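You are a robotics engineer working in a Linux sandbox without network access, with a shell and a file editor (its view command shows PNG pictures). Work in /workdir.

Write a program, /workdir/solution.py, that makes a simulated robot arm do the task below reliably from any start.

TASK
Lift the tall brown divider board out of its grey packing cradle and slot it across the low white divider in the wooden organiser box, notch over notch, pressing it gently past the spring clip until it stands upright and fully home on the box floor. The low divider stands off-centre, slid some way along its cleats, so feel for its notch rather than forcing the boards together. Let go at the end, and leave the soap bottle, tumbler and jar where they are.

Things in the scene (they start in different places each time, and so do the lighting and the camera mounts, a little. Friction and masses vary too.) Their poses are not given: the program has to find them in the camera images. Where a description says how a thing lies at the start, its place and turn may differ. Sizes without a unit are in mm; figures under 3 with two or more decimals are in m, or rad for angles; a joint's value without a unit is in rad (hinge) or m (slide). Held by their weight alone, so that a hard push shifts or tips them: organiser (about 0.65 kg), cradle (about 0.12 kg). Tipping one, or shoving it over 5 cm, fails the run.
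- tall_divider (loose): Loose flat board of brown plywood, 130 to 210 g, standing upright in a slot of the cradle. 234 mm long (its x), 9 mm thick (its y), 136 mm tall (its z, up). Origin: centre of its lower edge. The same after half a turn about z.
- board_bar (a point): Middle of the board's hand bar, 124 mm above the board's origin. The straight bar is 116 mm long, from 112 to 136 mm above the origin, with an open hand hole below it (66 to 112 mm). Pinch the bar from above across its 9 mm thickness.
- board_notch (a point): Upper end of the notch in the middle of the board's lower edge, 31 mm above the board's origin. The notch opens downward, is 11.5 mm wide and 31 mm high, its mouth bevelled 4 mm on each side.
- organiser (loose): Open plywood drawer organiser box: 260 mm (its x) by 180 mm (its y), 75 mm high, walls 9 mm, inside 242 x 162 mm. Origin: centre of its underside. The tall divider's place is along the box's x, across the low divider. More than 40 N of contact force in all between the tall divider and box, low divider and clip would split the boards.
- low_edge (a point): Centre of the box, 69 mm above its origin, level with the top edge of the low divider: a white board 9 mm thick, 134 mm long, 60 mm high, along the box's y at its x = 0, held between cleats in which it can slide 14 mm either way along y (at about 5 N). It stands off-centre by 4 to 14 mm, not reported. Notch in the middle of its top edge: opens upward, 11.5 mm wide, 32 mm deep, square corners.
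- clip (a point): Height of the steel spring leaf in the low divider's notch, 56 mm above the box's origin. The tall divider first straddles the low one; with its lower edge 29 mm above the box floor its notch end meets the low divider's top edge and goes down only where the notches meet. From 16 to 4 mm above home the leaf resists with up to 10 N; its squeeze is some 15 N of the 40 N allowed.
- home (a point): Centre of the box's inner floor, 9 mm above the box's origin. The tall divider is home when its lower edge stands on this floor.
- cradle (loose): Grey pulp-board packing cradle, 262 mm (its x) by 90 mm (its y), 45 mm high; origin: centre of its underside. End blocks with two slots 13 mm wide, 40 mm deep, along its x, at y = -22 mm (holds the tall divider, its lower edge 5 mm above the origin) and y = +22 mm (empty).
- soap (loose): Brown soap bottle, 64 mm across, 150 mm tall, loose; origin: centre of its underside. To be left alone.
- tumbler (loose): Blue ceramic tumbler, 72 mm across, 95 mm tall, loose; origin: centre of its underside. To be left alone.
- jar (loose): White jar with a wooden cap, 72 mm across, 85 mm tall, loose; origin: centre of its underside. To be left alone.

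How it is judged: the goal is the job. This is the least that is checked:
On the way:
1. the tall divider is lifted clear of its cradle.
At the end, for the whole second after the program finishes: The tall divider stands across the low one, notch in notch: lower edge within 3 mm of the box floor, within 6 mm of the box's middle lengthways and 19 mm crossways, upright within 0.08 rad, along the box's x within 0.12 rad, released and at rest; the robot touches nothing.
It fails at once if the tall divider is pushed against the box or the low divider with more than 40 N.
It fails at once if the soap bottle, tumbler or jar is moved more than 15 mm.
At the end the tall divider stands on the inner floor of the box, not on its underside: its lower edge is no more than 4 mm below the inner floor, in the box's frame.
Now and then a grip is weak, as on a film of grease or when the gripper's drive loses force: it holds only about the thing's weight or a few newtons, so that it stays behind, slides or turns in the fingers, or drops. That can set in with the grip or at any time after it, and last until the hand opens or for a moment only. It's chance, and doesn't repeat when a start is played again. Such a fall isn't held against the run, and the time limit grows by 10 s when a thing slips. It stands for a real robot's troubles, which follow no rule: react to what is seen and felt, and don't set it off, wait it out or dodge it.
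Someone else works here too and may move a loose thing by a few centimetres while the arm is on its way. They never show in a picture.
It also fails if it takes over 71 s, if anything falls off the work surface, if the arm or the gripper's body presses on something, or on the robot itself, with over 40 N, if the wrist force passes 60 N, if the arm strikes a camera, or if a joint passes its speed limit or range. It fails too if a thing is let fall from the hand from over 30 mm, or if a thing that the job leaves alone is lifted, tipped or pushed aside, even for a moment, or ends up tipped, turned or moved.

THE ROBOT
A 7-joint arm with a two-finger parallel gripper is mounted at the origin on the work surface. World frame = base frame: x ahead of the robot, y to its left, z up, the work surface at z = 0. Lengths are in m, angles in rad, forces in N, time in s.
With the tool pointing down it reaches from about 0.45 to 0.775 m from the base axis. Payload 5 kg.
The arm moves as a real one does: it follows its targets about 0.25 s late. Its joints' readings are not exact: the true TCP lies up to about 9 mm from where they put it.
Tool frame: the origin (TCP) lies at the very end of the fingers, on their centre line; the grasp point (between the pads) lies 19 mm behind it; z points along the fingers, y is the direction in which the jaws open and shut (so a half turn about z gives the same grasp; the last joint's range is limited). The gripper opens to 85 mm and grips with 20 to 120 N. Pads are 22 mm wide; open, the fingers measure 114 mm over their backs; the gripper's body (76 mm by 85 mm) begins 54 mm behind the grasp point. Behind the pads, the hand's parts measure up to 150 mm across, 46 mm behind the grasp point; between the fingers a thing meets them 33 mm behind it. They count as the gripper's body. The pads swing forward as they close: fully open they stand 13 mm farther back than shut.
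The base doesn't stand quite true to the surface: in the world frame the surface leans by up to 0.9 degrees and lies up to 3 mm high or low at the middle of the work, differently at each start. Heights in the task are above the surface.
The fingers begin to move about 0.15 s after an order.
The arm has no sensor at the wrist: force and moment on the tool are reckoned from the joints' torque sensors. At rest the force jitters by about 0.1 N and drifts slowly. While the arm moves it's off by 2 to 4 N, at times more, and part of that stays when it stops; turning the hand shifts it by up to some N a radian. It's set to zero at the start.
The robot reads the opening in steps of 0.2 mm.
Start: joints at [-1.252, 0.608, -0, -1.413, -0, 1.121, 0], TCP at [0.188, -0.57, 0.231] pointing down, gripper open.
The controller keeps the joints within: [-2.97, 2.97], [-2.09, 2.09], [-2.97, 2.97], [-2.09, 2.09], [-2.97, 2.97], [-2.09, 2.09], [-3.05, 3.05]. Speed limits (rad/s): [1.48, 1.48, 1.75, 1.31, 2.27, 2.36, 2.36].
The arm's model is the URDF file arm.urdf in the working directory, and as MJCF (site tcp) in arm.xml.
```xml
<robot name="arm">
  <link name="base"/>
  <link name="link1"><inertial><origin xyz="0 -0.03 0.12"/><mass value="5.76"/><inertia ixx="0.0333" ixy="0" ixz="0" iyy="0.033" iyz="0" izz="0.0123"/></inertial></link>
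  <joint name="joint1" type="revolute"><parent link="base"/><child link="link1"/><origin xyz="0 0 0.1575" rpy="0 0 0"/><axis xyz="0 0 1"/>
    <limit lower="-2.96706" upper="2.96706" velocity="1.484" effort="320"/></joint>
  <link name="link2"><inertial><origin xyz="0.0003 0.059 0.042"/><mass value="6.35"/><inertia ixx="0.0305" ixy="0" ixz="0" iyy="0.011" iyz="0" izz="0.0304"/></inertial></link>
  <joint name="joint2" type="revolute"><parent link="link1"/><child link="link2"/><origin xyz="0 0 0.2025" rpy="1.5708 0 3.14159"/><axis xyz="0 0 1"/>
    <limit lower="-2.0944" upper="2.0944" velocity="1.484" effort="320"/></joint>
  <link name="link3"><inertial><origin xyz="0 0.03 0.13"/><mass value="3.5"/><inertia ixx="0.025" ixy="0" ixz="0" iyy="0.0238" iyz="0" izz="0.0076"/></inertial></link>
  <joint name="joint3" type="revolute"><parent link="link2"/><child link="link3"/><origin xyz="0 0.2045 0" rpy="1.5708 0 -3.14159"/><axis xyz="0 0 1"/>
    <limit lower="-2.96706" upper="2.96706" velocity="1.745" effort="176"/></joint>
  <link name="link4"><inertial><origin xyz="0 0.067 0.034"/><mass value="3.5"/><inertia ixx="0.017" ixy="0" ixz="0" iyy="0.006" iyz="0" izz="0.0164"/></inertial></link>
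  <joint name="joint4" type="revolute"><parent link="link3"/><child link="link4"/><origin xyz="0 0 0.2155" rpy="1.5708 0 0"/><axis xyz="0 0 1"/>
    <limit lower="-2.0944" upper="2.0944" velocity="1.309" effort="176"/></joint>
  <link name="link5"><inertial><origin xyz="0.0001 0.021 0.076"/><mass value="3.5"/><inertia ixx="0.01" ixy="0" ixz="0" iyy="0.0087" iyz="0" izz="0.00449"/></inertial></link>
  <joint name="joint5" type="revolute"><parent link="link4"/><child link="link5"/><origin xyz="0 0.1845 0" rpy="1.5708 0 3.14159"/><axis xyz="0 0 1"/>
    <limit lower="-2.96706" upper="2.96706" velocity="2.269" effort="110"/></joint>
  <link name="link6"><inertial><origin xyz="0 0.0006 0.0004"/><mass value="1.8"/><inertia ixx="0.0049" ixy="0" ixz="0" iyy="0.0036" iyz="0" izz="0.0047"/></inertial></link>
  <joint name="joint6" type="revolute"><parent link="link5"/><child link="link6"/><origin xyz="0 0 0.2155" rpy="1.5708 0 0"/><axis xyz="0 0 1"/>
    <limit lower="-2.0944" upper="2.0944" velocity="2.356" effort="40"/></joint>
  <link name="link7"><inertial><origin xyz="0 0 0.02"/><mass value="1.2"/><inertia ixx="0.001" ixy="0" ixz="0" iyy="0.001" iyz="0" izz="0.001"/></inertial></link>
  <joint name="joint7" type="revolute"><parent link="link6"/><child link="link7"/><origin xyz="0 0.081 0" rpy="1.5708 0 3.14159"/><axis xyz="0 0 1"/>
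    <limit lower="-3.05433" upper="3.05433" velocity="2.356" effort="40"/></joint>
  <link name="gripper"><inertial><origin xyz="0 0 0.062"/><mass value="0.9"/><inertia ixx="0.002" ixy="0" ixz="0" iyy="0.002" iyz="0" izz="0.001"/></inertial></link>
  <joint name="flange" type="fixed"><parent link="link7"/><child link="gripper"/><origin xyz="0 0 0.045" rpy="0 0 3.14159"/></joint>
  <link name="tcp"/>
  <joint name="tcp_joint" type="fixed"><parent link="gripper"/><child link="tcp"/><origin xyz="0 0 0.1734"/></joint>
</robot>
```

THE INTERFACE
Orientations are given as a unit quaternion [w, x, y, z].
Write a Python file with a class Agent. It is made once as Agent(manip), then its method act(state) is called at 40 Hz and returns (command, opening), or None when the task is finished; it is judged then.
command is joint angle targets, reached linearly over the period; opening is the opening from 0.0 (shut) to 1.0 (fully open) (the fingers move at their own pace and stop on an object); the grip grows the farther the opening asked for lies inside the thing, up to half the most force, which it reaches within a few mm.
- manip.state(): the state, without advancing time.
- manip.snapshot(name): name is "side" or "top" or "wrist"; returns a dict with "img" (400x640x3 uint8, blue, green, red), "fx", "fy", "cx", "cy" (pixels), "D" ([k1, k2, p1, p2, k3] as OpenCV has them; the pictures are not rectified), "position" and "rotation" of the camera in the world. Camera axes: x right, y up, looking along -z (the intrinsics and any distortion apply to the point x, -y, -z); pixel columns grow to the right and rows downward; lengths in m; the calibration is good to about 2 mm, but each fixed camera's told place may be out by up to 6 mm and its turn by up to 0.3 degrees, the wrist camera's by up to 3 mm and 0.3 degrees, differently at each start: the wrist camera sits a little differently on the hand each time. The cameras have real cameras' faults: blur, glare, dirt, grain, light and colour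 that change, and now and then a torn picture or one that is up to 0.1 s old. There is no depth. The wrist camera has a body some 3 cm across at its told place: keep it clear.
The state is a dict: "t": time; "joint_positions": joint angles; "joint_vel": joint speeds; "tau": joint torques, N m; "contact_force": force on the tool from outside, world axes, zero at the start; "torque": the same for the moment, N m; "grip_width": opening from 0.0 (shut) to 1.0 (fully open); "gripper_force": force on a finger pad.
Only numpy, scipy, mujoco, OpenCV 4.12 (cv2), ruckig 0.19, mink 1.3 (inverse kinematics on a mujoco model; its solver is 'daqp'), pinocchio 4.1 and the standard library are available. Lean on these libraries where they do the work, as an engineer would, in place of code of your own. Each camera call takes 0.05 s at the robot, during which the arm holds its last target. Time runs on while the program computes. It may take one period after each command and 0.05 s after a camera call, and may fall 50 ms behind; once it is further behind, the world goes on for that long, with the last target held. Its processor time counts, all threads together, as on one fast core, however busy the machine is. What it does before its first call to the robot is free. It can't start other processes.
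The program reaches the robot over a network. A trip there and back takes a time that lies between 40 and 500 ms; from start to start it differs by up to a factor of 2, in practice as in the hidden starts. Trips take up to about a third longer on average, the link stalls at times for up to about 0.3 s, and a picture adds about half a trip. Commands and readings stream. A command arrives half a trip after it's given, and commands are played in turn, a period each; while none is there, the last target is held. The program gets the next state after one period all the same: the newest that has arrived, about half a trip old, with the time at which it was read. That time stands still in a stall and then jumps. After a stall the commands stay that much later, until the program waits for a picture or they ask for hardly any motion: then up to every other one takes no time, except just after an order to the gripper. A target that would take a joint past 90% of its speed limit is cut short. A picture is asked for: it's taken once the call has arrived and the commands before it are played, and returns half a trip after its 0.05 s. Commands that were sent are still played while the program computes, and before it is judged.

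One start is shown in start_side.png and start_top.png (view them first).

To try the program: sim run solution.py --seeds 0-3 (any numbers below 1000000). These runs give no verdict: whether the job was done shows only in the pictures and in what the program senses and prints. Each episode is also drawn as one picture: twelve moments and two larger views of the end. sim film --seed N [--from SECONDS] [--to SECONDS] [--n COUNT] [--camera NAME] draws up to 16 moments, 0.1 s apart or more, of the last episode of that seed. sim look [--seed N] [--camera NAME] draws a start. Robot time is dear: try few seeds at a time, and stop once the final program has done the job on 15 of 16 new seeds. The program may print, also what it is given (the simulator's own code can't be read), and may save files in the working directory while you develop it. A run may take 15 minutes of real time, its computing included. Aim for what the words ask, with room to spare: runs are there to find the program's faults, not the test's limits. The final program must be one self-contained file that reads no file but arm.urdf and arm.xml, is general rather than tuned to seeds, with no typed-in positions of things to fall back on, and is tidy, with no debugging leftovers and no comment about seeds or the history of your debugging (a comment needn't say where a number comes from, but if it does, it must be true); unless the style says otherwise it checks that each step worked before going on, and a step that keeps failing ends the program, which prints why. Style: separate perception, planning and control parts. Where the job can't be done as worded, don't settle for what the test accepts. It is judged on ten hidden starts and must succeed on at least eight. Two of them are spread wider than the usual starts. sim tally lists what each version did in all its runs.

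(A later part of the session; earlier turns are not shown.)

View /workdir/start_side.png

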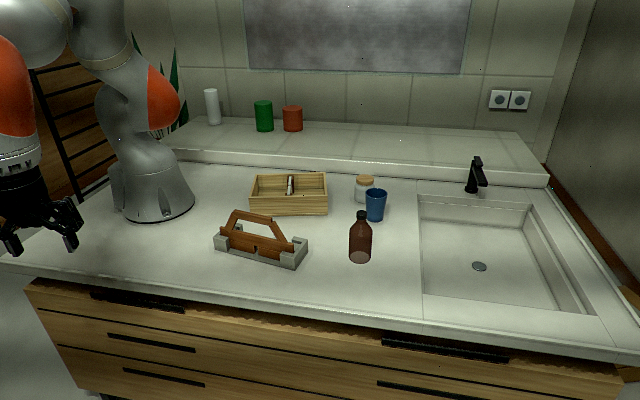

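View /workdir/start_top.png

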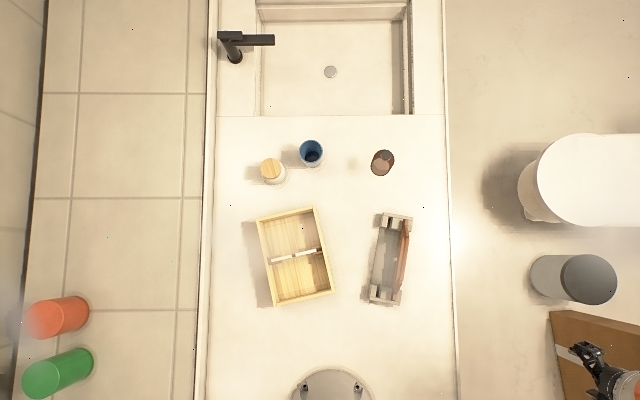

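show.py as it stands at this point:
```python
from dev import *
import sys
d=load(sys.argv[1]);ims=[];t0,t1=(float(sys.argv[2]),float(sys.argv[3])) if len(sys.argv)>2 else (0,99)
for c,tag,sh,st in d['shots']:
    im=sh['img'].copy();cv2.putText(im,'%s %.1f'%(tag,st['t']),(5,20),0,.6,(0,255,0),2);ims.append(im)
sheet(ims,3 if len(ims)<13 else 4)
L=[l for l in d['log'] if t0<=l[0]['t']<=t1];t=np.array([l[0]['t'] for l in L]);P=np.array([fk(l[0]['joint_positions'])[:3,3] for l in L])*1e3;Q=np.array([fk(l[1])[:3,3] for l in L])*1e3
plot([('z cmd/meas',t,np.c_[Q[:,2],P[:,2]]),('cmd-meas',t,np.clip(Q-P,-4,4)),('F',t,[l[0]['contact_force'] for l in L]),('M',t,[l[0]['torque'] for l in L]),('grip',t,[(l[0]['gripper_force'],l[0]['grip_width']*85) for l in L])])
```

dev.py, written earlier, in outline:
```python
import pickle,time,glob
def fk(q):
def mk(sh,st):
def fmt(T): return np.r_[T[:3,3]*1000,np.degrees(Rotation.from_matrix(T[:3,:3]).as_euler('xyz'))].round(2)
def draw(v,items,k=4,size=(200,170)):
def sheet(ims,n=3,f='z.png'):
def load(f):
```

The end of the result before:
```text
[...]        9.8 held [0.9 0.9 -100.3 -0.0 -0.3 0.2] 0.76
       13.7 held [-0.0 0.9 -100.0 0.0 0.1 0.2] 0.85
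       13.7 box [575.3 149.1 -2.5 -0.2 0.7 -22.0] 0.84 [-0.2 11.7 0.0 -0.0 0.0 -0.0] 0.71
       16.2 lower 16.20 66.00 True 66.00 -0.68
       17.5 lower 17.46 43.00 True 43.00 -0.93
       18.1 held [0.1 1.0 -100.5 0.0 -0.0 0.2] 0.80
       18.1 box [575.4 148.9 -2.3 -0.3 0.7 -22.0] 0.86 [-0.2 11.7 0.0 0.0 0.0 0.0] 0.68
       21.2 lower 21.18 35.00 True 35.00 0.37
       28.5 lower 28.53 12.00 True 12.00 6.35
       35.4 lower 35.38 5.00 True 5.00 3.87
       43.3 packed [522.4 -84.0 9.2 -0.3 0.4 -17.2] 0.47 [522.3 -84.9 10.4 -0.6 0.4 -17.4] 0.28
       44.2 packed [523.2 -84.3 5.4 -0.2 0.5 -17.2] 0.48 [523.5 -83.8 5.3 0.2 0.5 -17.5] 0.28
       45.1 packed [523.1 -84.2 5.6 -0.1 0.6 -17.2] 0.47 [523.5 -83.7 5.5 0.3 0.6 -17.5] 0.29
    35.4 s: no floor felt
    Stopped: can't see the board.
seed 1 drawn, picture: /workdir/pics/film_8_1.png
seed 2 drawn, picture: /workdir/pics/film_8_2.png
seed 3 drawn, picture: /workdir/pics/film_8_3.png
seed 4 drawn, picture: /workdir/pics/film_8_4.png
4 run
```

```bash
cd /workdir; python show.py data/s4.pkl 8 40; cp z.png za.png; cat > t4.py <<'E'
from dev import *
ims=[]
for s,idx in ((1,[2]),(2,[2,3,4,6])):
    d=load(f'data/s{s}.pkl')
    for i in idx:
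        v=mk(*d['shots'][i][2:]);
        if i<4:
            g=level((.394,.184,.005),-.09) if s==1 else level((.528,-.092,.003),-.41)
            T=search_standing(v,PACKED_BOARD,[g],.02,.1);T=refine(v,PACKED_BOARD,T,T,STANDING_SIGMA).pose;ims.append(draw(v,[(PACKED_BOARD,T)]))
        else:
            T=v.tool@shift(0,0,.1)@HAND_DOWN;T=v.tool@find_held_board(v,inv(v.tool)@T);ims.append(draw(v,[(BOARD,T)]))
sheet(ims,3,'zb.png')
E
python t4.py
```

View /workdir/za.png

View /workdir/z2.png

View /workdir/zb.png

```text
held [   0.26    0.68 -103.26    0.01   -0.19   -0.09] 0.6570096611976624
held [   0.52    0.4  -104.44   -0.09   -0.38   -0.2 ] 0.7976934313774109
```

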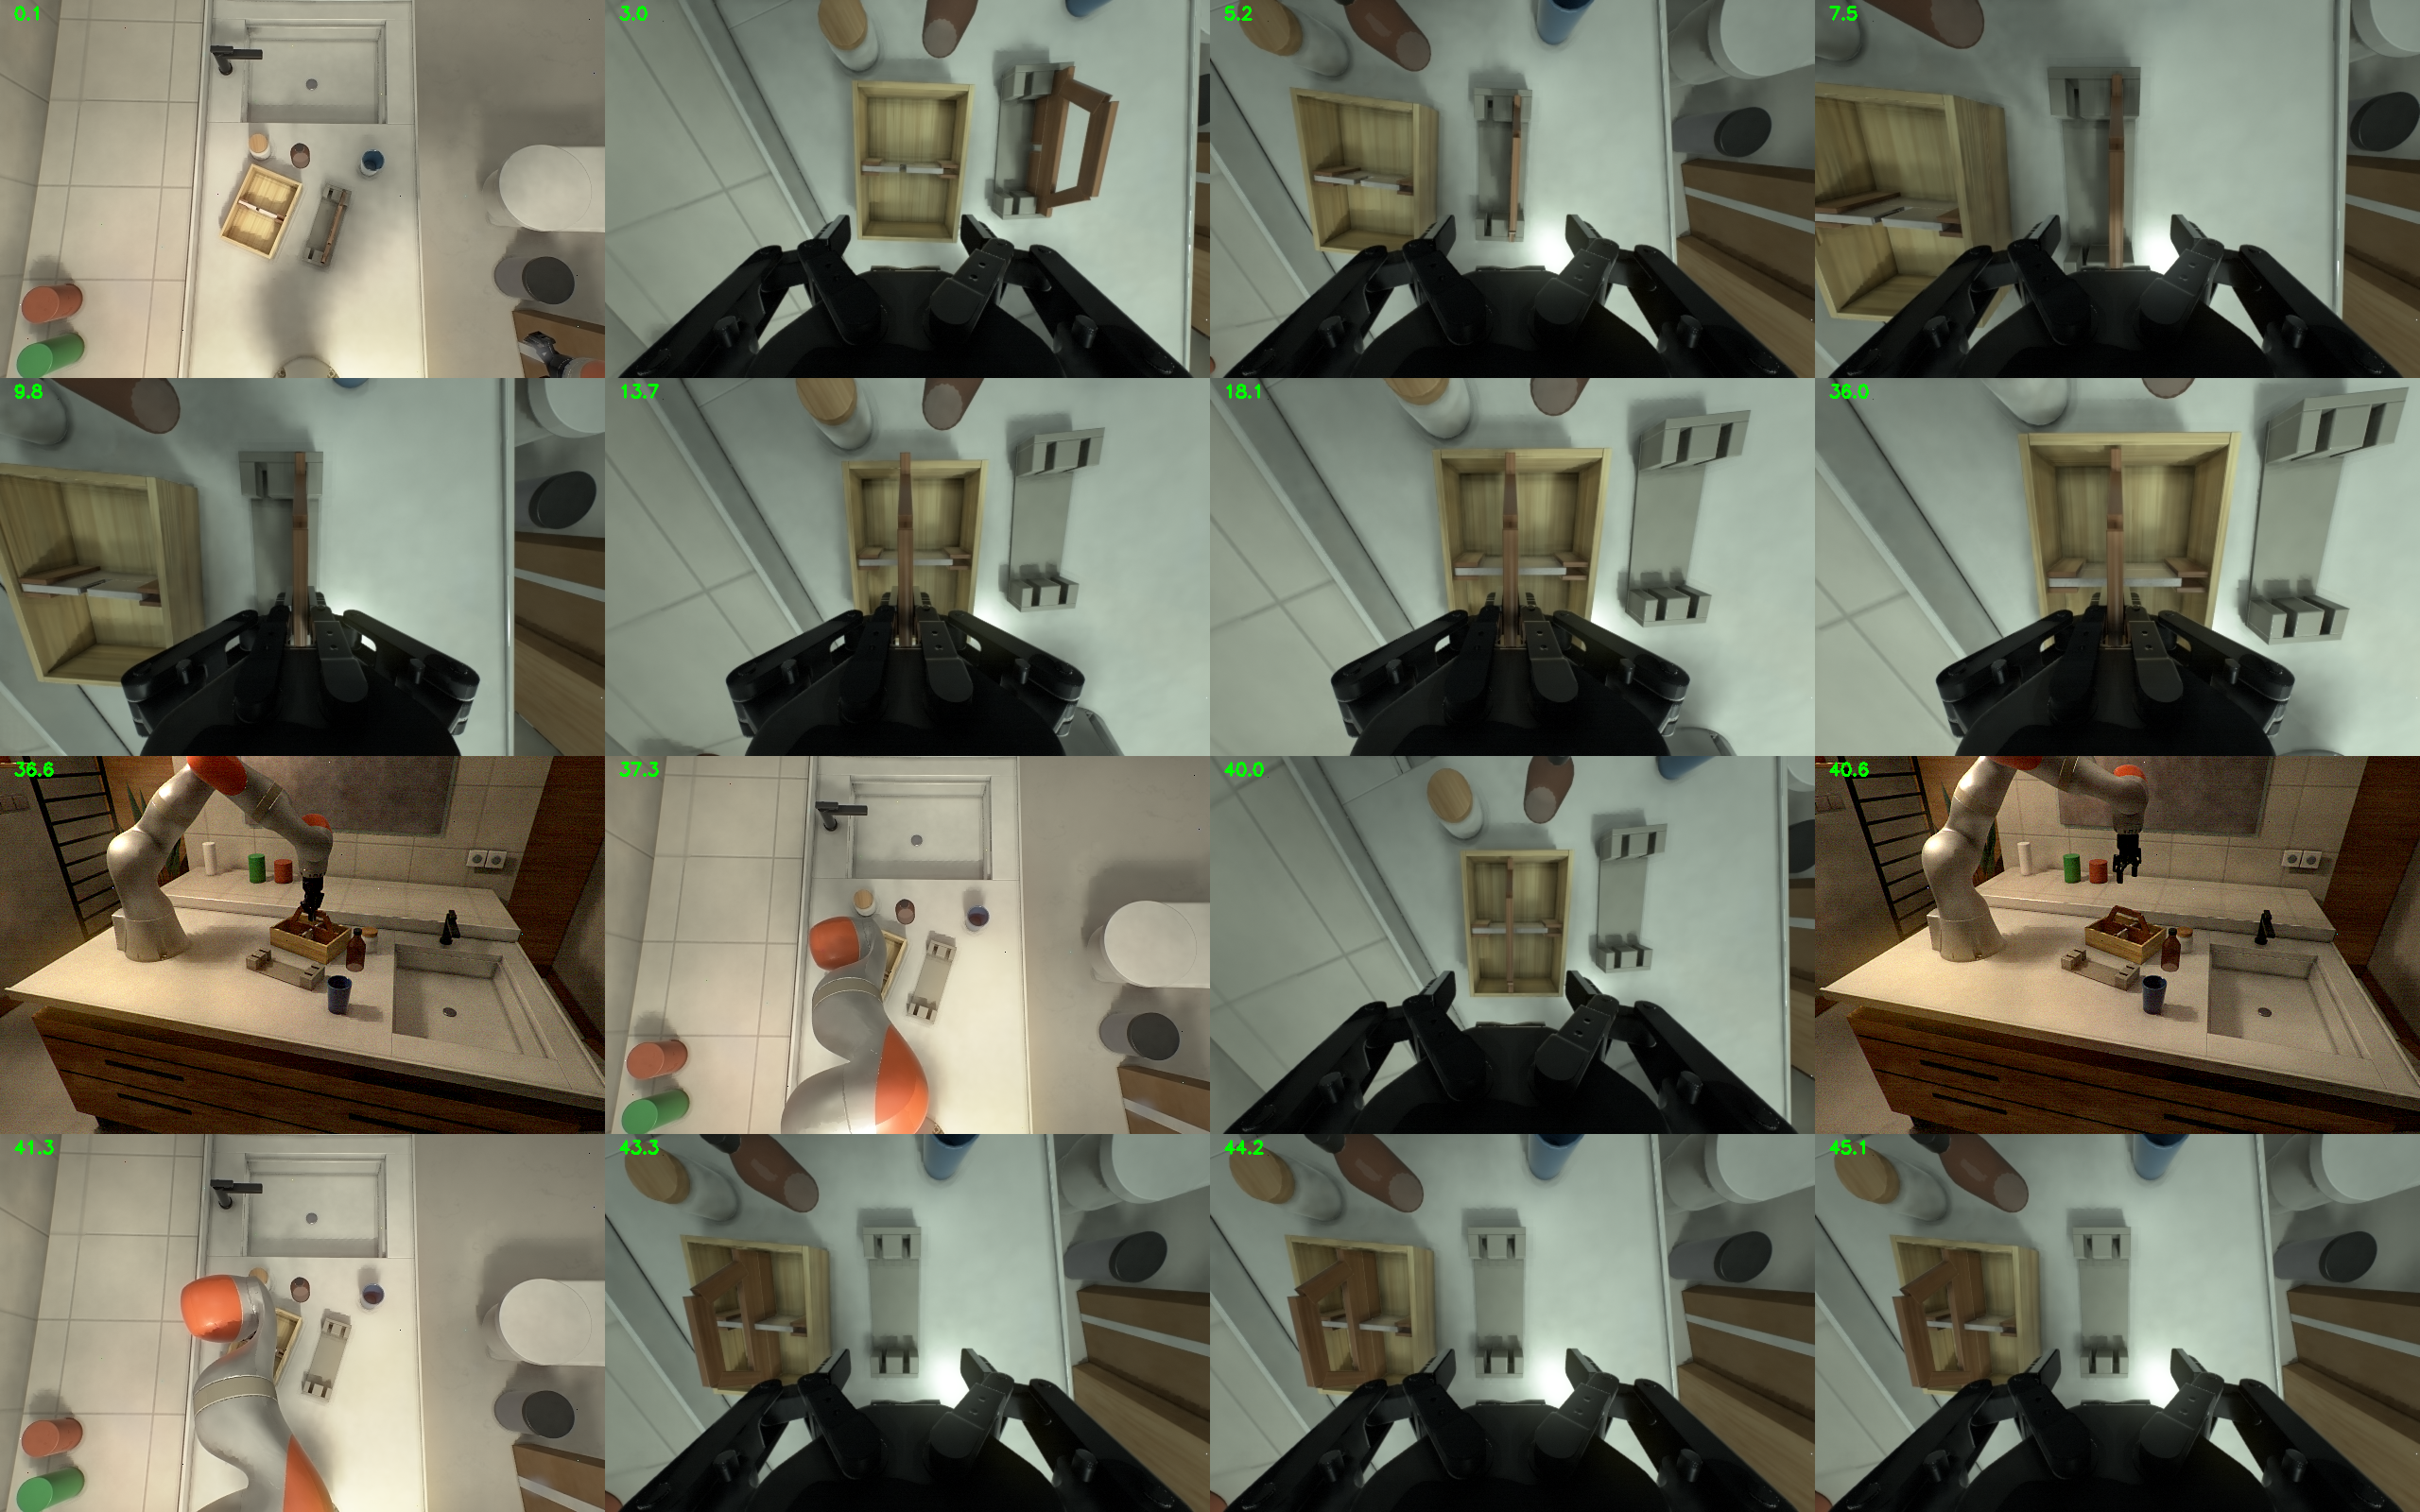

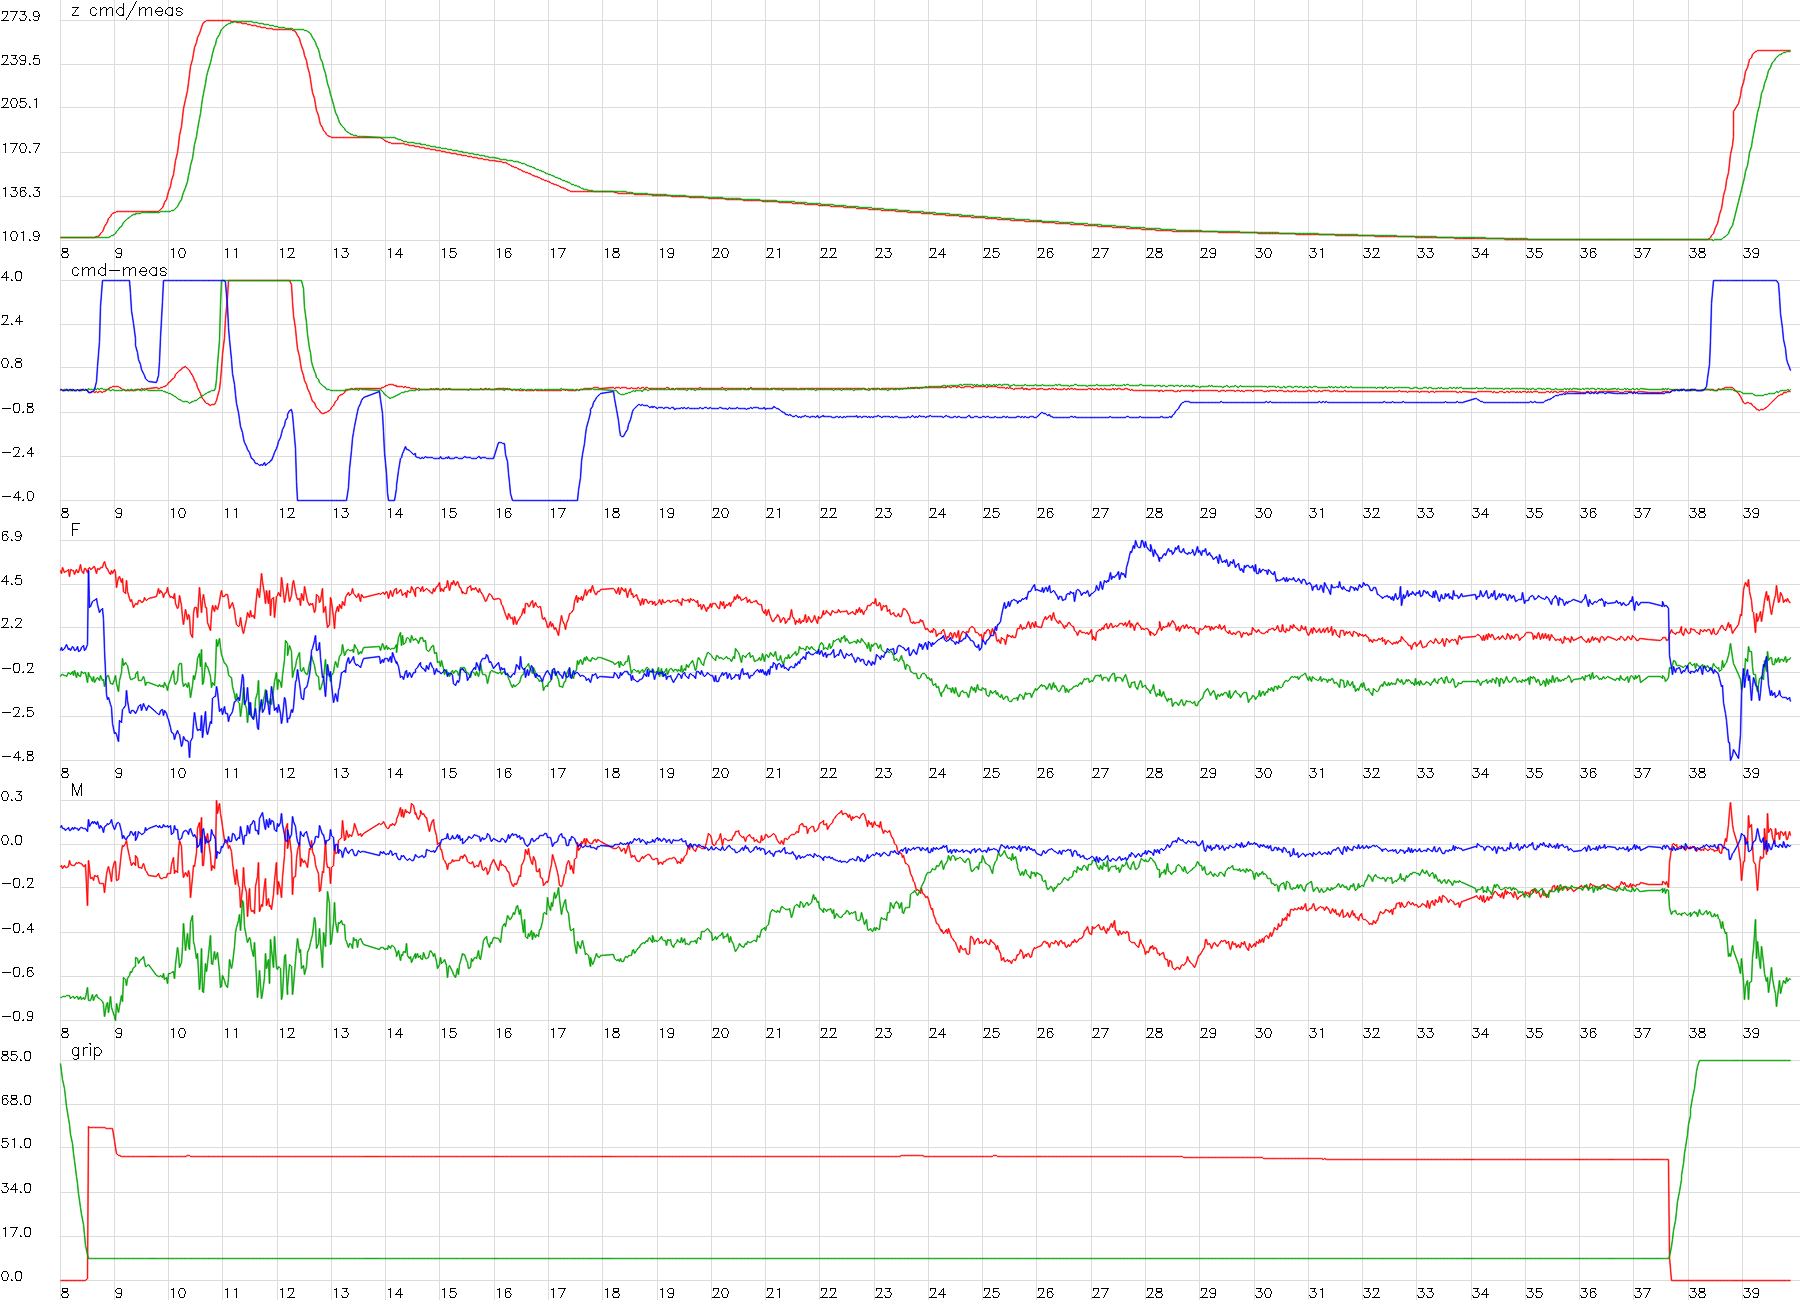

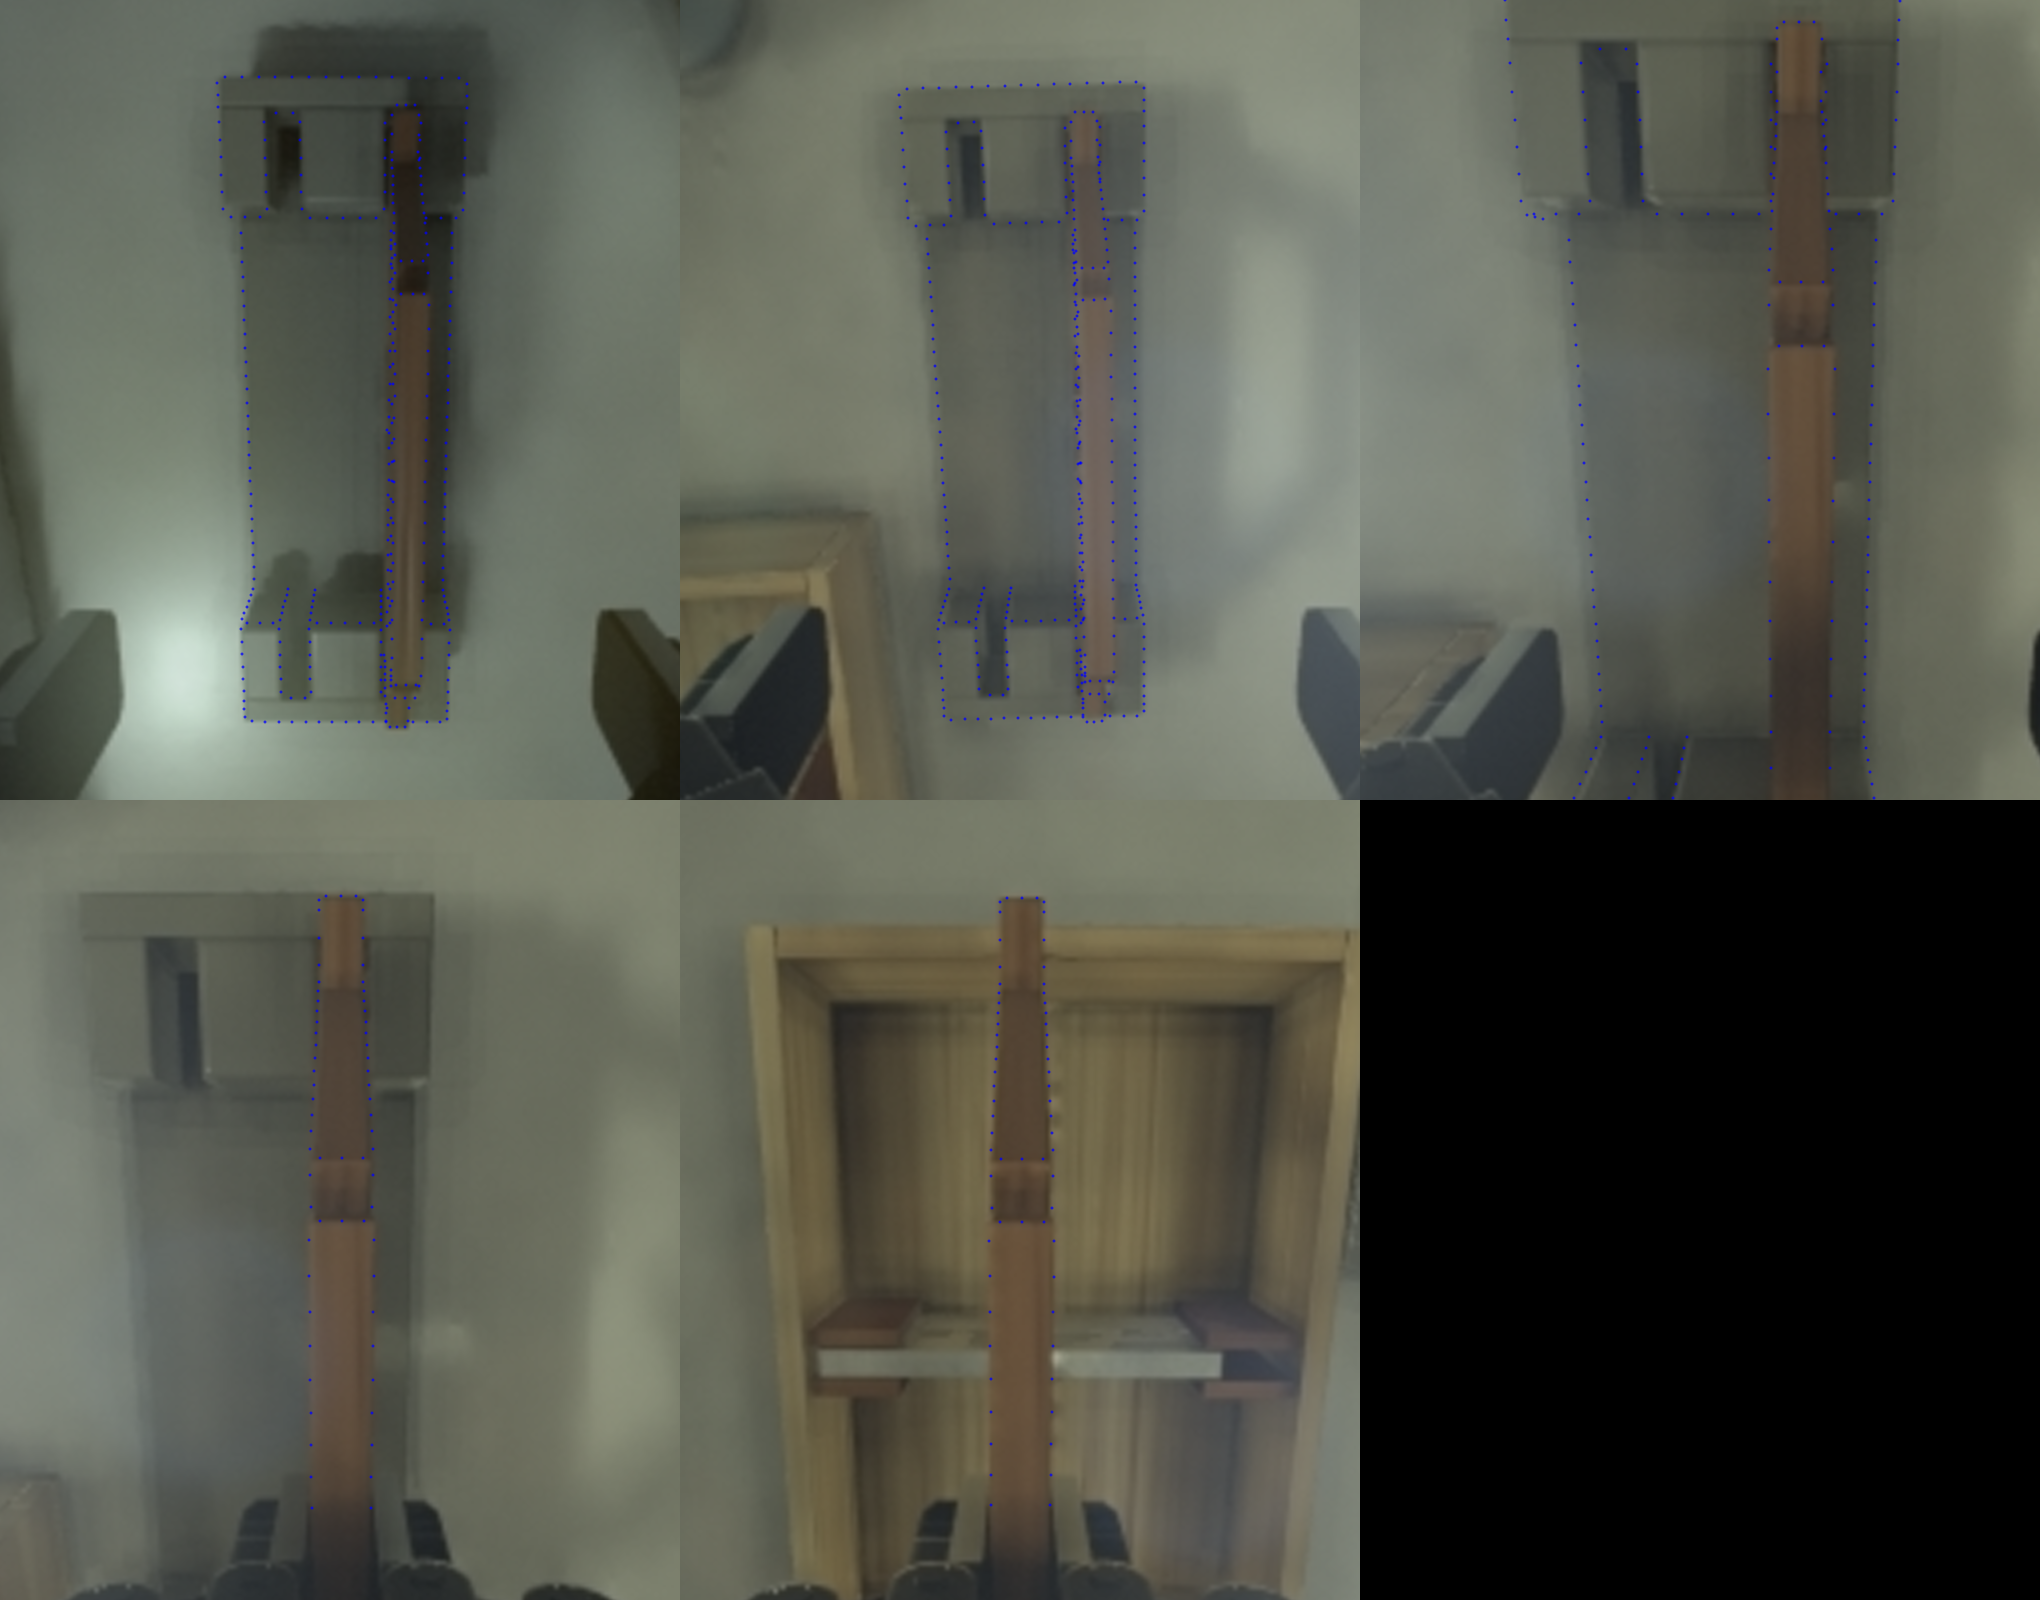

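```bash
cd /workdir; sed -i 's/119 \* s/120 * s/g' parts/a_head.py; mkdir -p tops; for s in $(seq 100 139); do f=$(sim look --seed $s --camera top | awk '{print $2}'); mv $f tops/$s.png; done; cat > t5.py <<'E'
from dev import *
d=pickle.load(open('data/p00.pkl','rb'));ims=[]
for f in sorted(glob.glob('tops/*.png')):
    sh=dict(d['top'],img=cv2.imread(f));v=View(sh,None,[]);B=spot_box(v);C=spot_board(v,B) if B is not None else None
    im=v.image.copy()
    for s,T in((BOX,B),(BOARD,C)):
        if T is not None:
            for p in v.outline(s,T)[1][::2]: im[int(p[1]+.5),int(p[0]+.5)]=(255,0,0)
        else: print(f,'none')
    ims.append(im[110:370,180:460])
sheet(ims,8)
for s in (1,2,3,4):
    d=load(f'data/s{s}.pkl');print(s,np.percentile([l[0]['gripper_force'] for l in d['log'] if l[0]['gripper_force']>5] or [0],[1,50,99]))
    for c,_,sh,st in d['shots'][:4]:
        v=mk(sh,st);g=np.sqrt((cv2.Sobel(v.lab,5,1,0,scale=1/8)**2).sum(2))[:230];print('  ',c,np.percentile(g,[25,50,90]),np.median(v.lab[:230,:,0]))
E
python t5.py
```

View /workdir/z.png

```text
1 [0. 0. 0.]
   top [0.1465 0.2325 2.0357] 73.16284
   wrist [0.1734 0.295  1.8474] 37.139893
   wrist [0.1633 0.2744 1.3987] 32.788086
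   wrist [0.1641 0.2743 1.4026] 32.77588
2 [58.3021 58.3222 58.8499]
   top [0.485  0.7227 1.8909] 63.55591
   wrist [0.1464 0.2451 1.5485] 45.684814
   wrist [0.1525 0.2438 1.0756] 39.12964
   wrist [0.1392 0.2209 0.8007] 44.58008
3 [58.3115 58.3345 59.9118]
   top [0.2043 0.3233 2.0922] 65.81421
   wrist [0.1674 0.2972 2.0765] 45.55664
   wrist [0.1747 0.3192 2.1236] 44.921875
   wrist [0.1787 0.3166 1.4732] 41.748047
4 [46.457  47.784  58.7947]
   top [0.1433 0.2288 1.7783] 61.901855
   wrist [0.1571 0.281  2.6359] 56.280518
   wrist [0.1614 0.2817 2.0825] 47.49756
   wrist [0.1502 0.2563 1.5104] 43.933105
```

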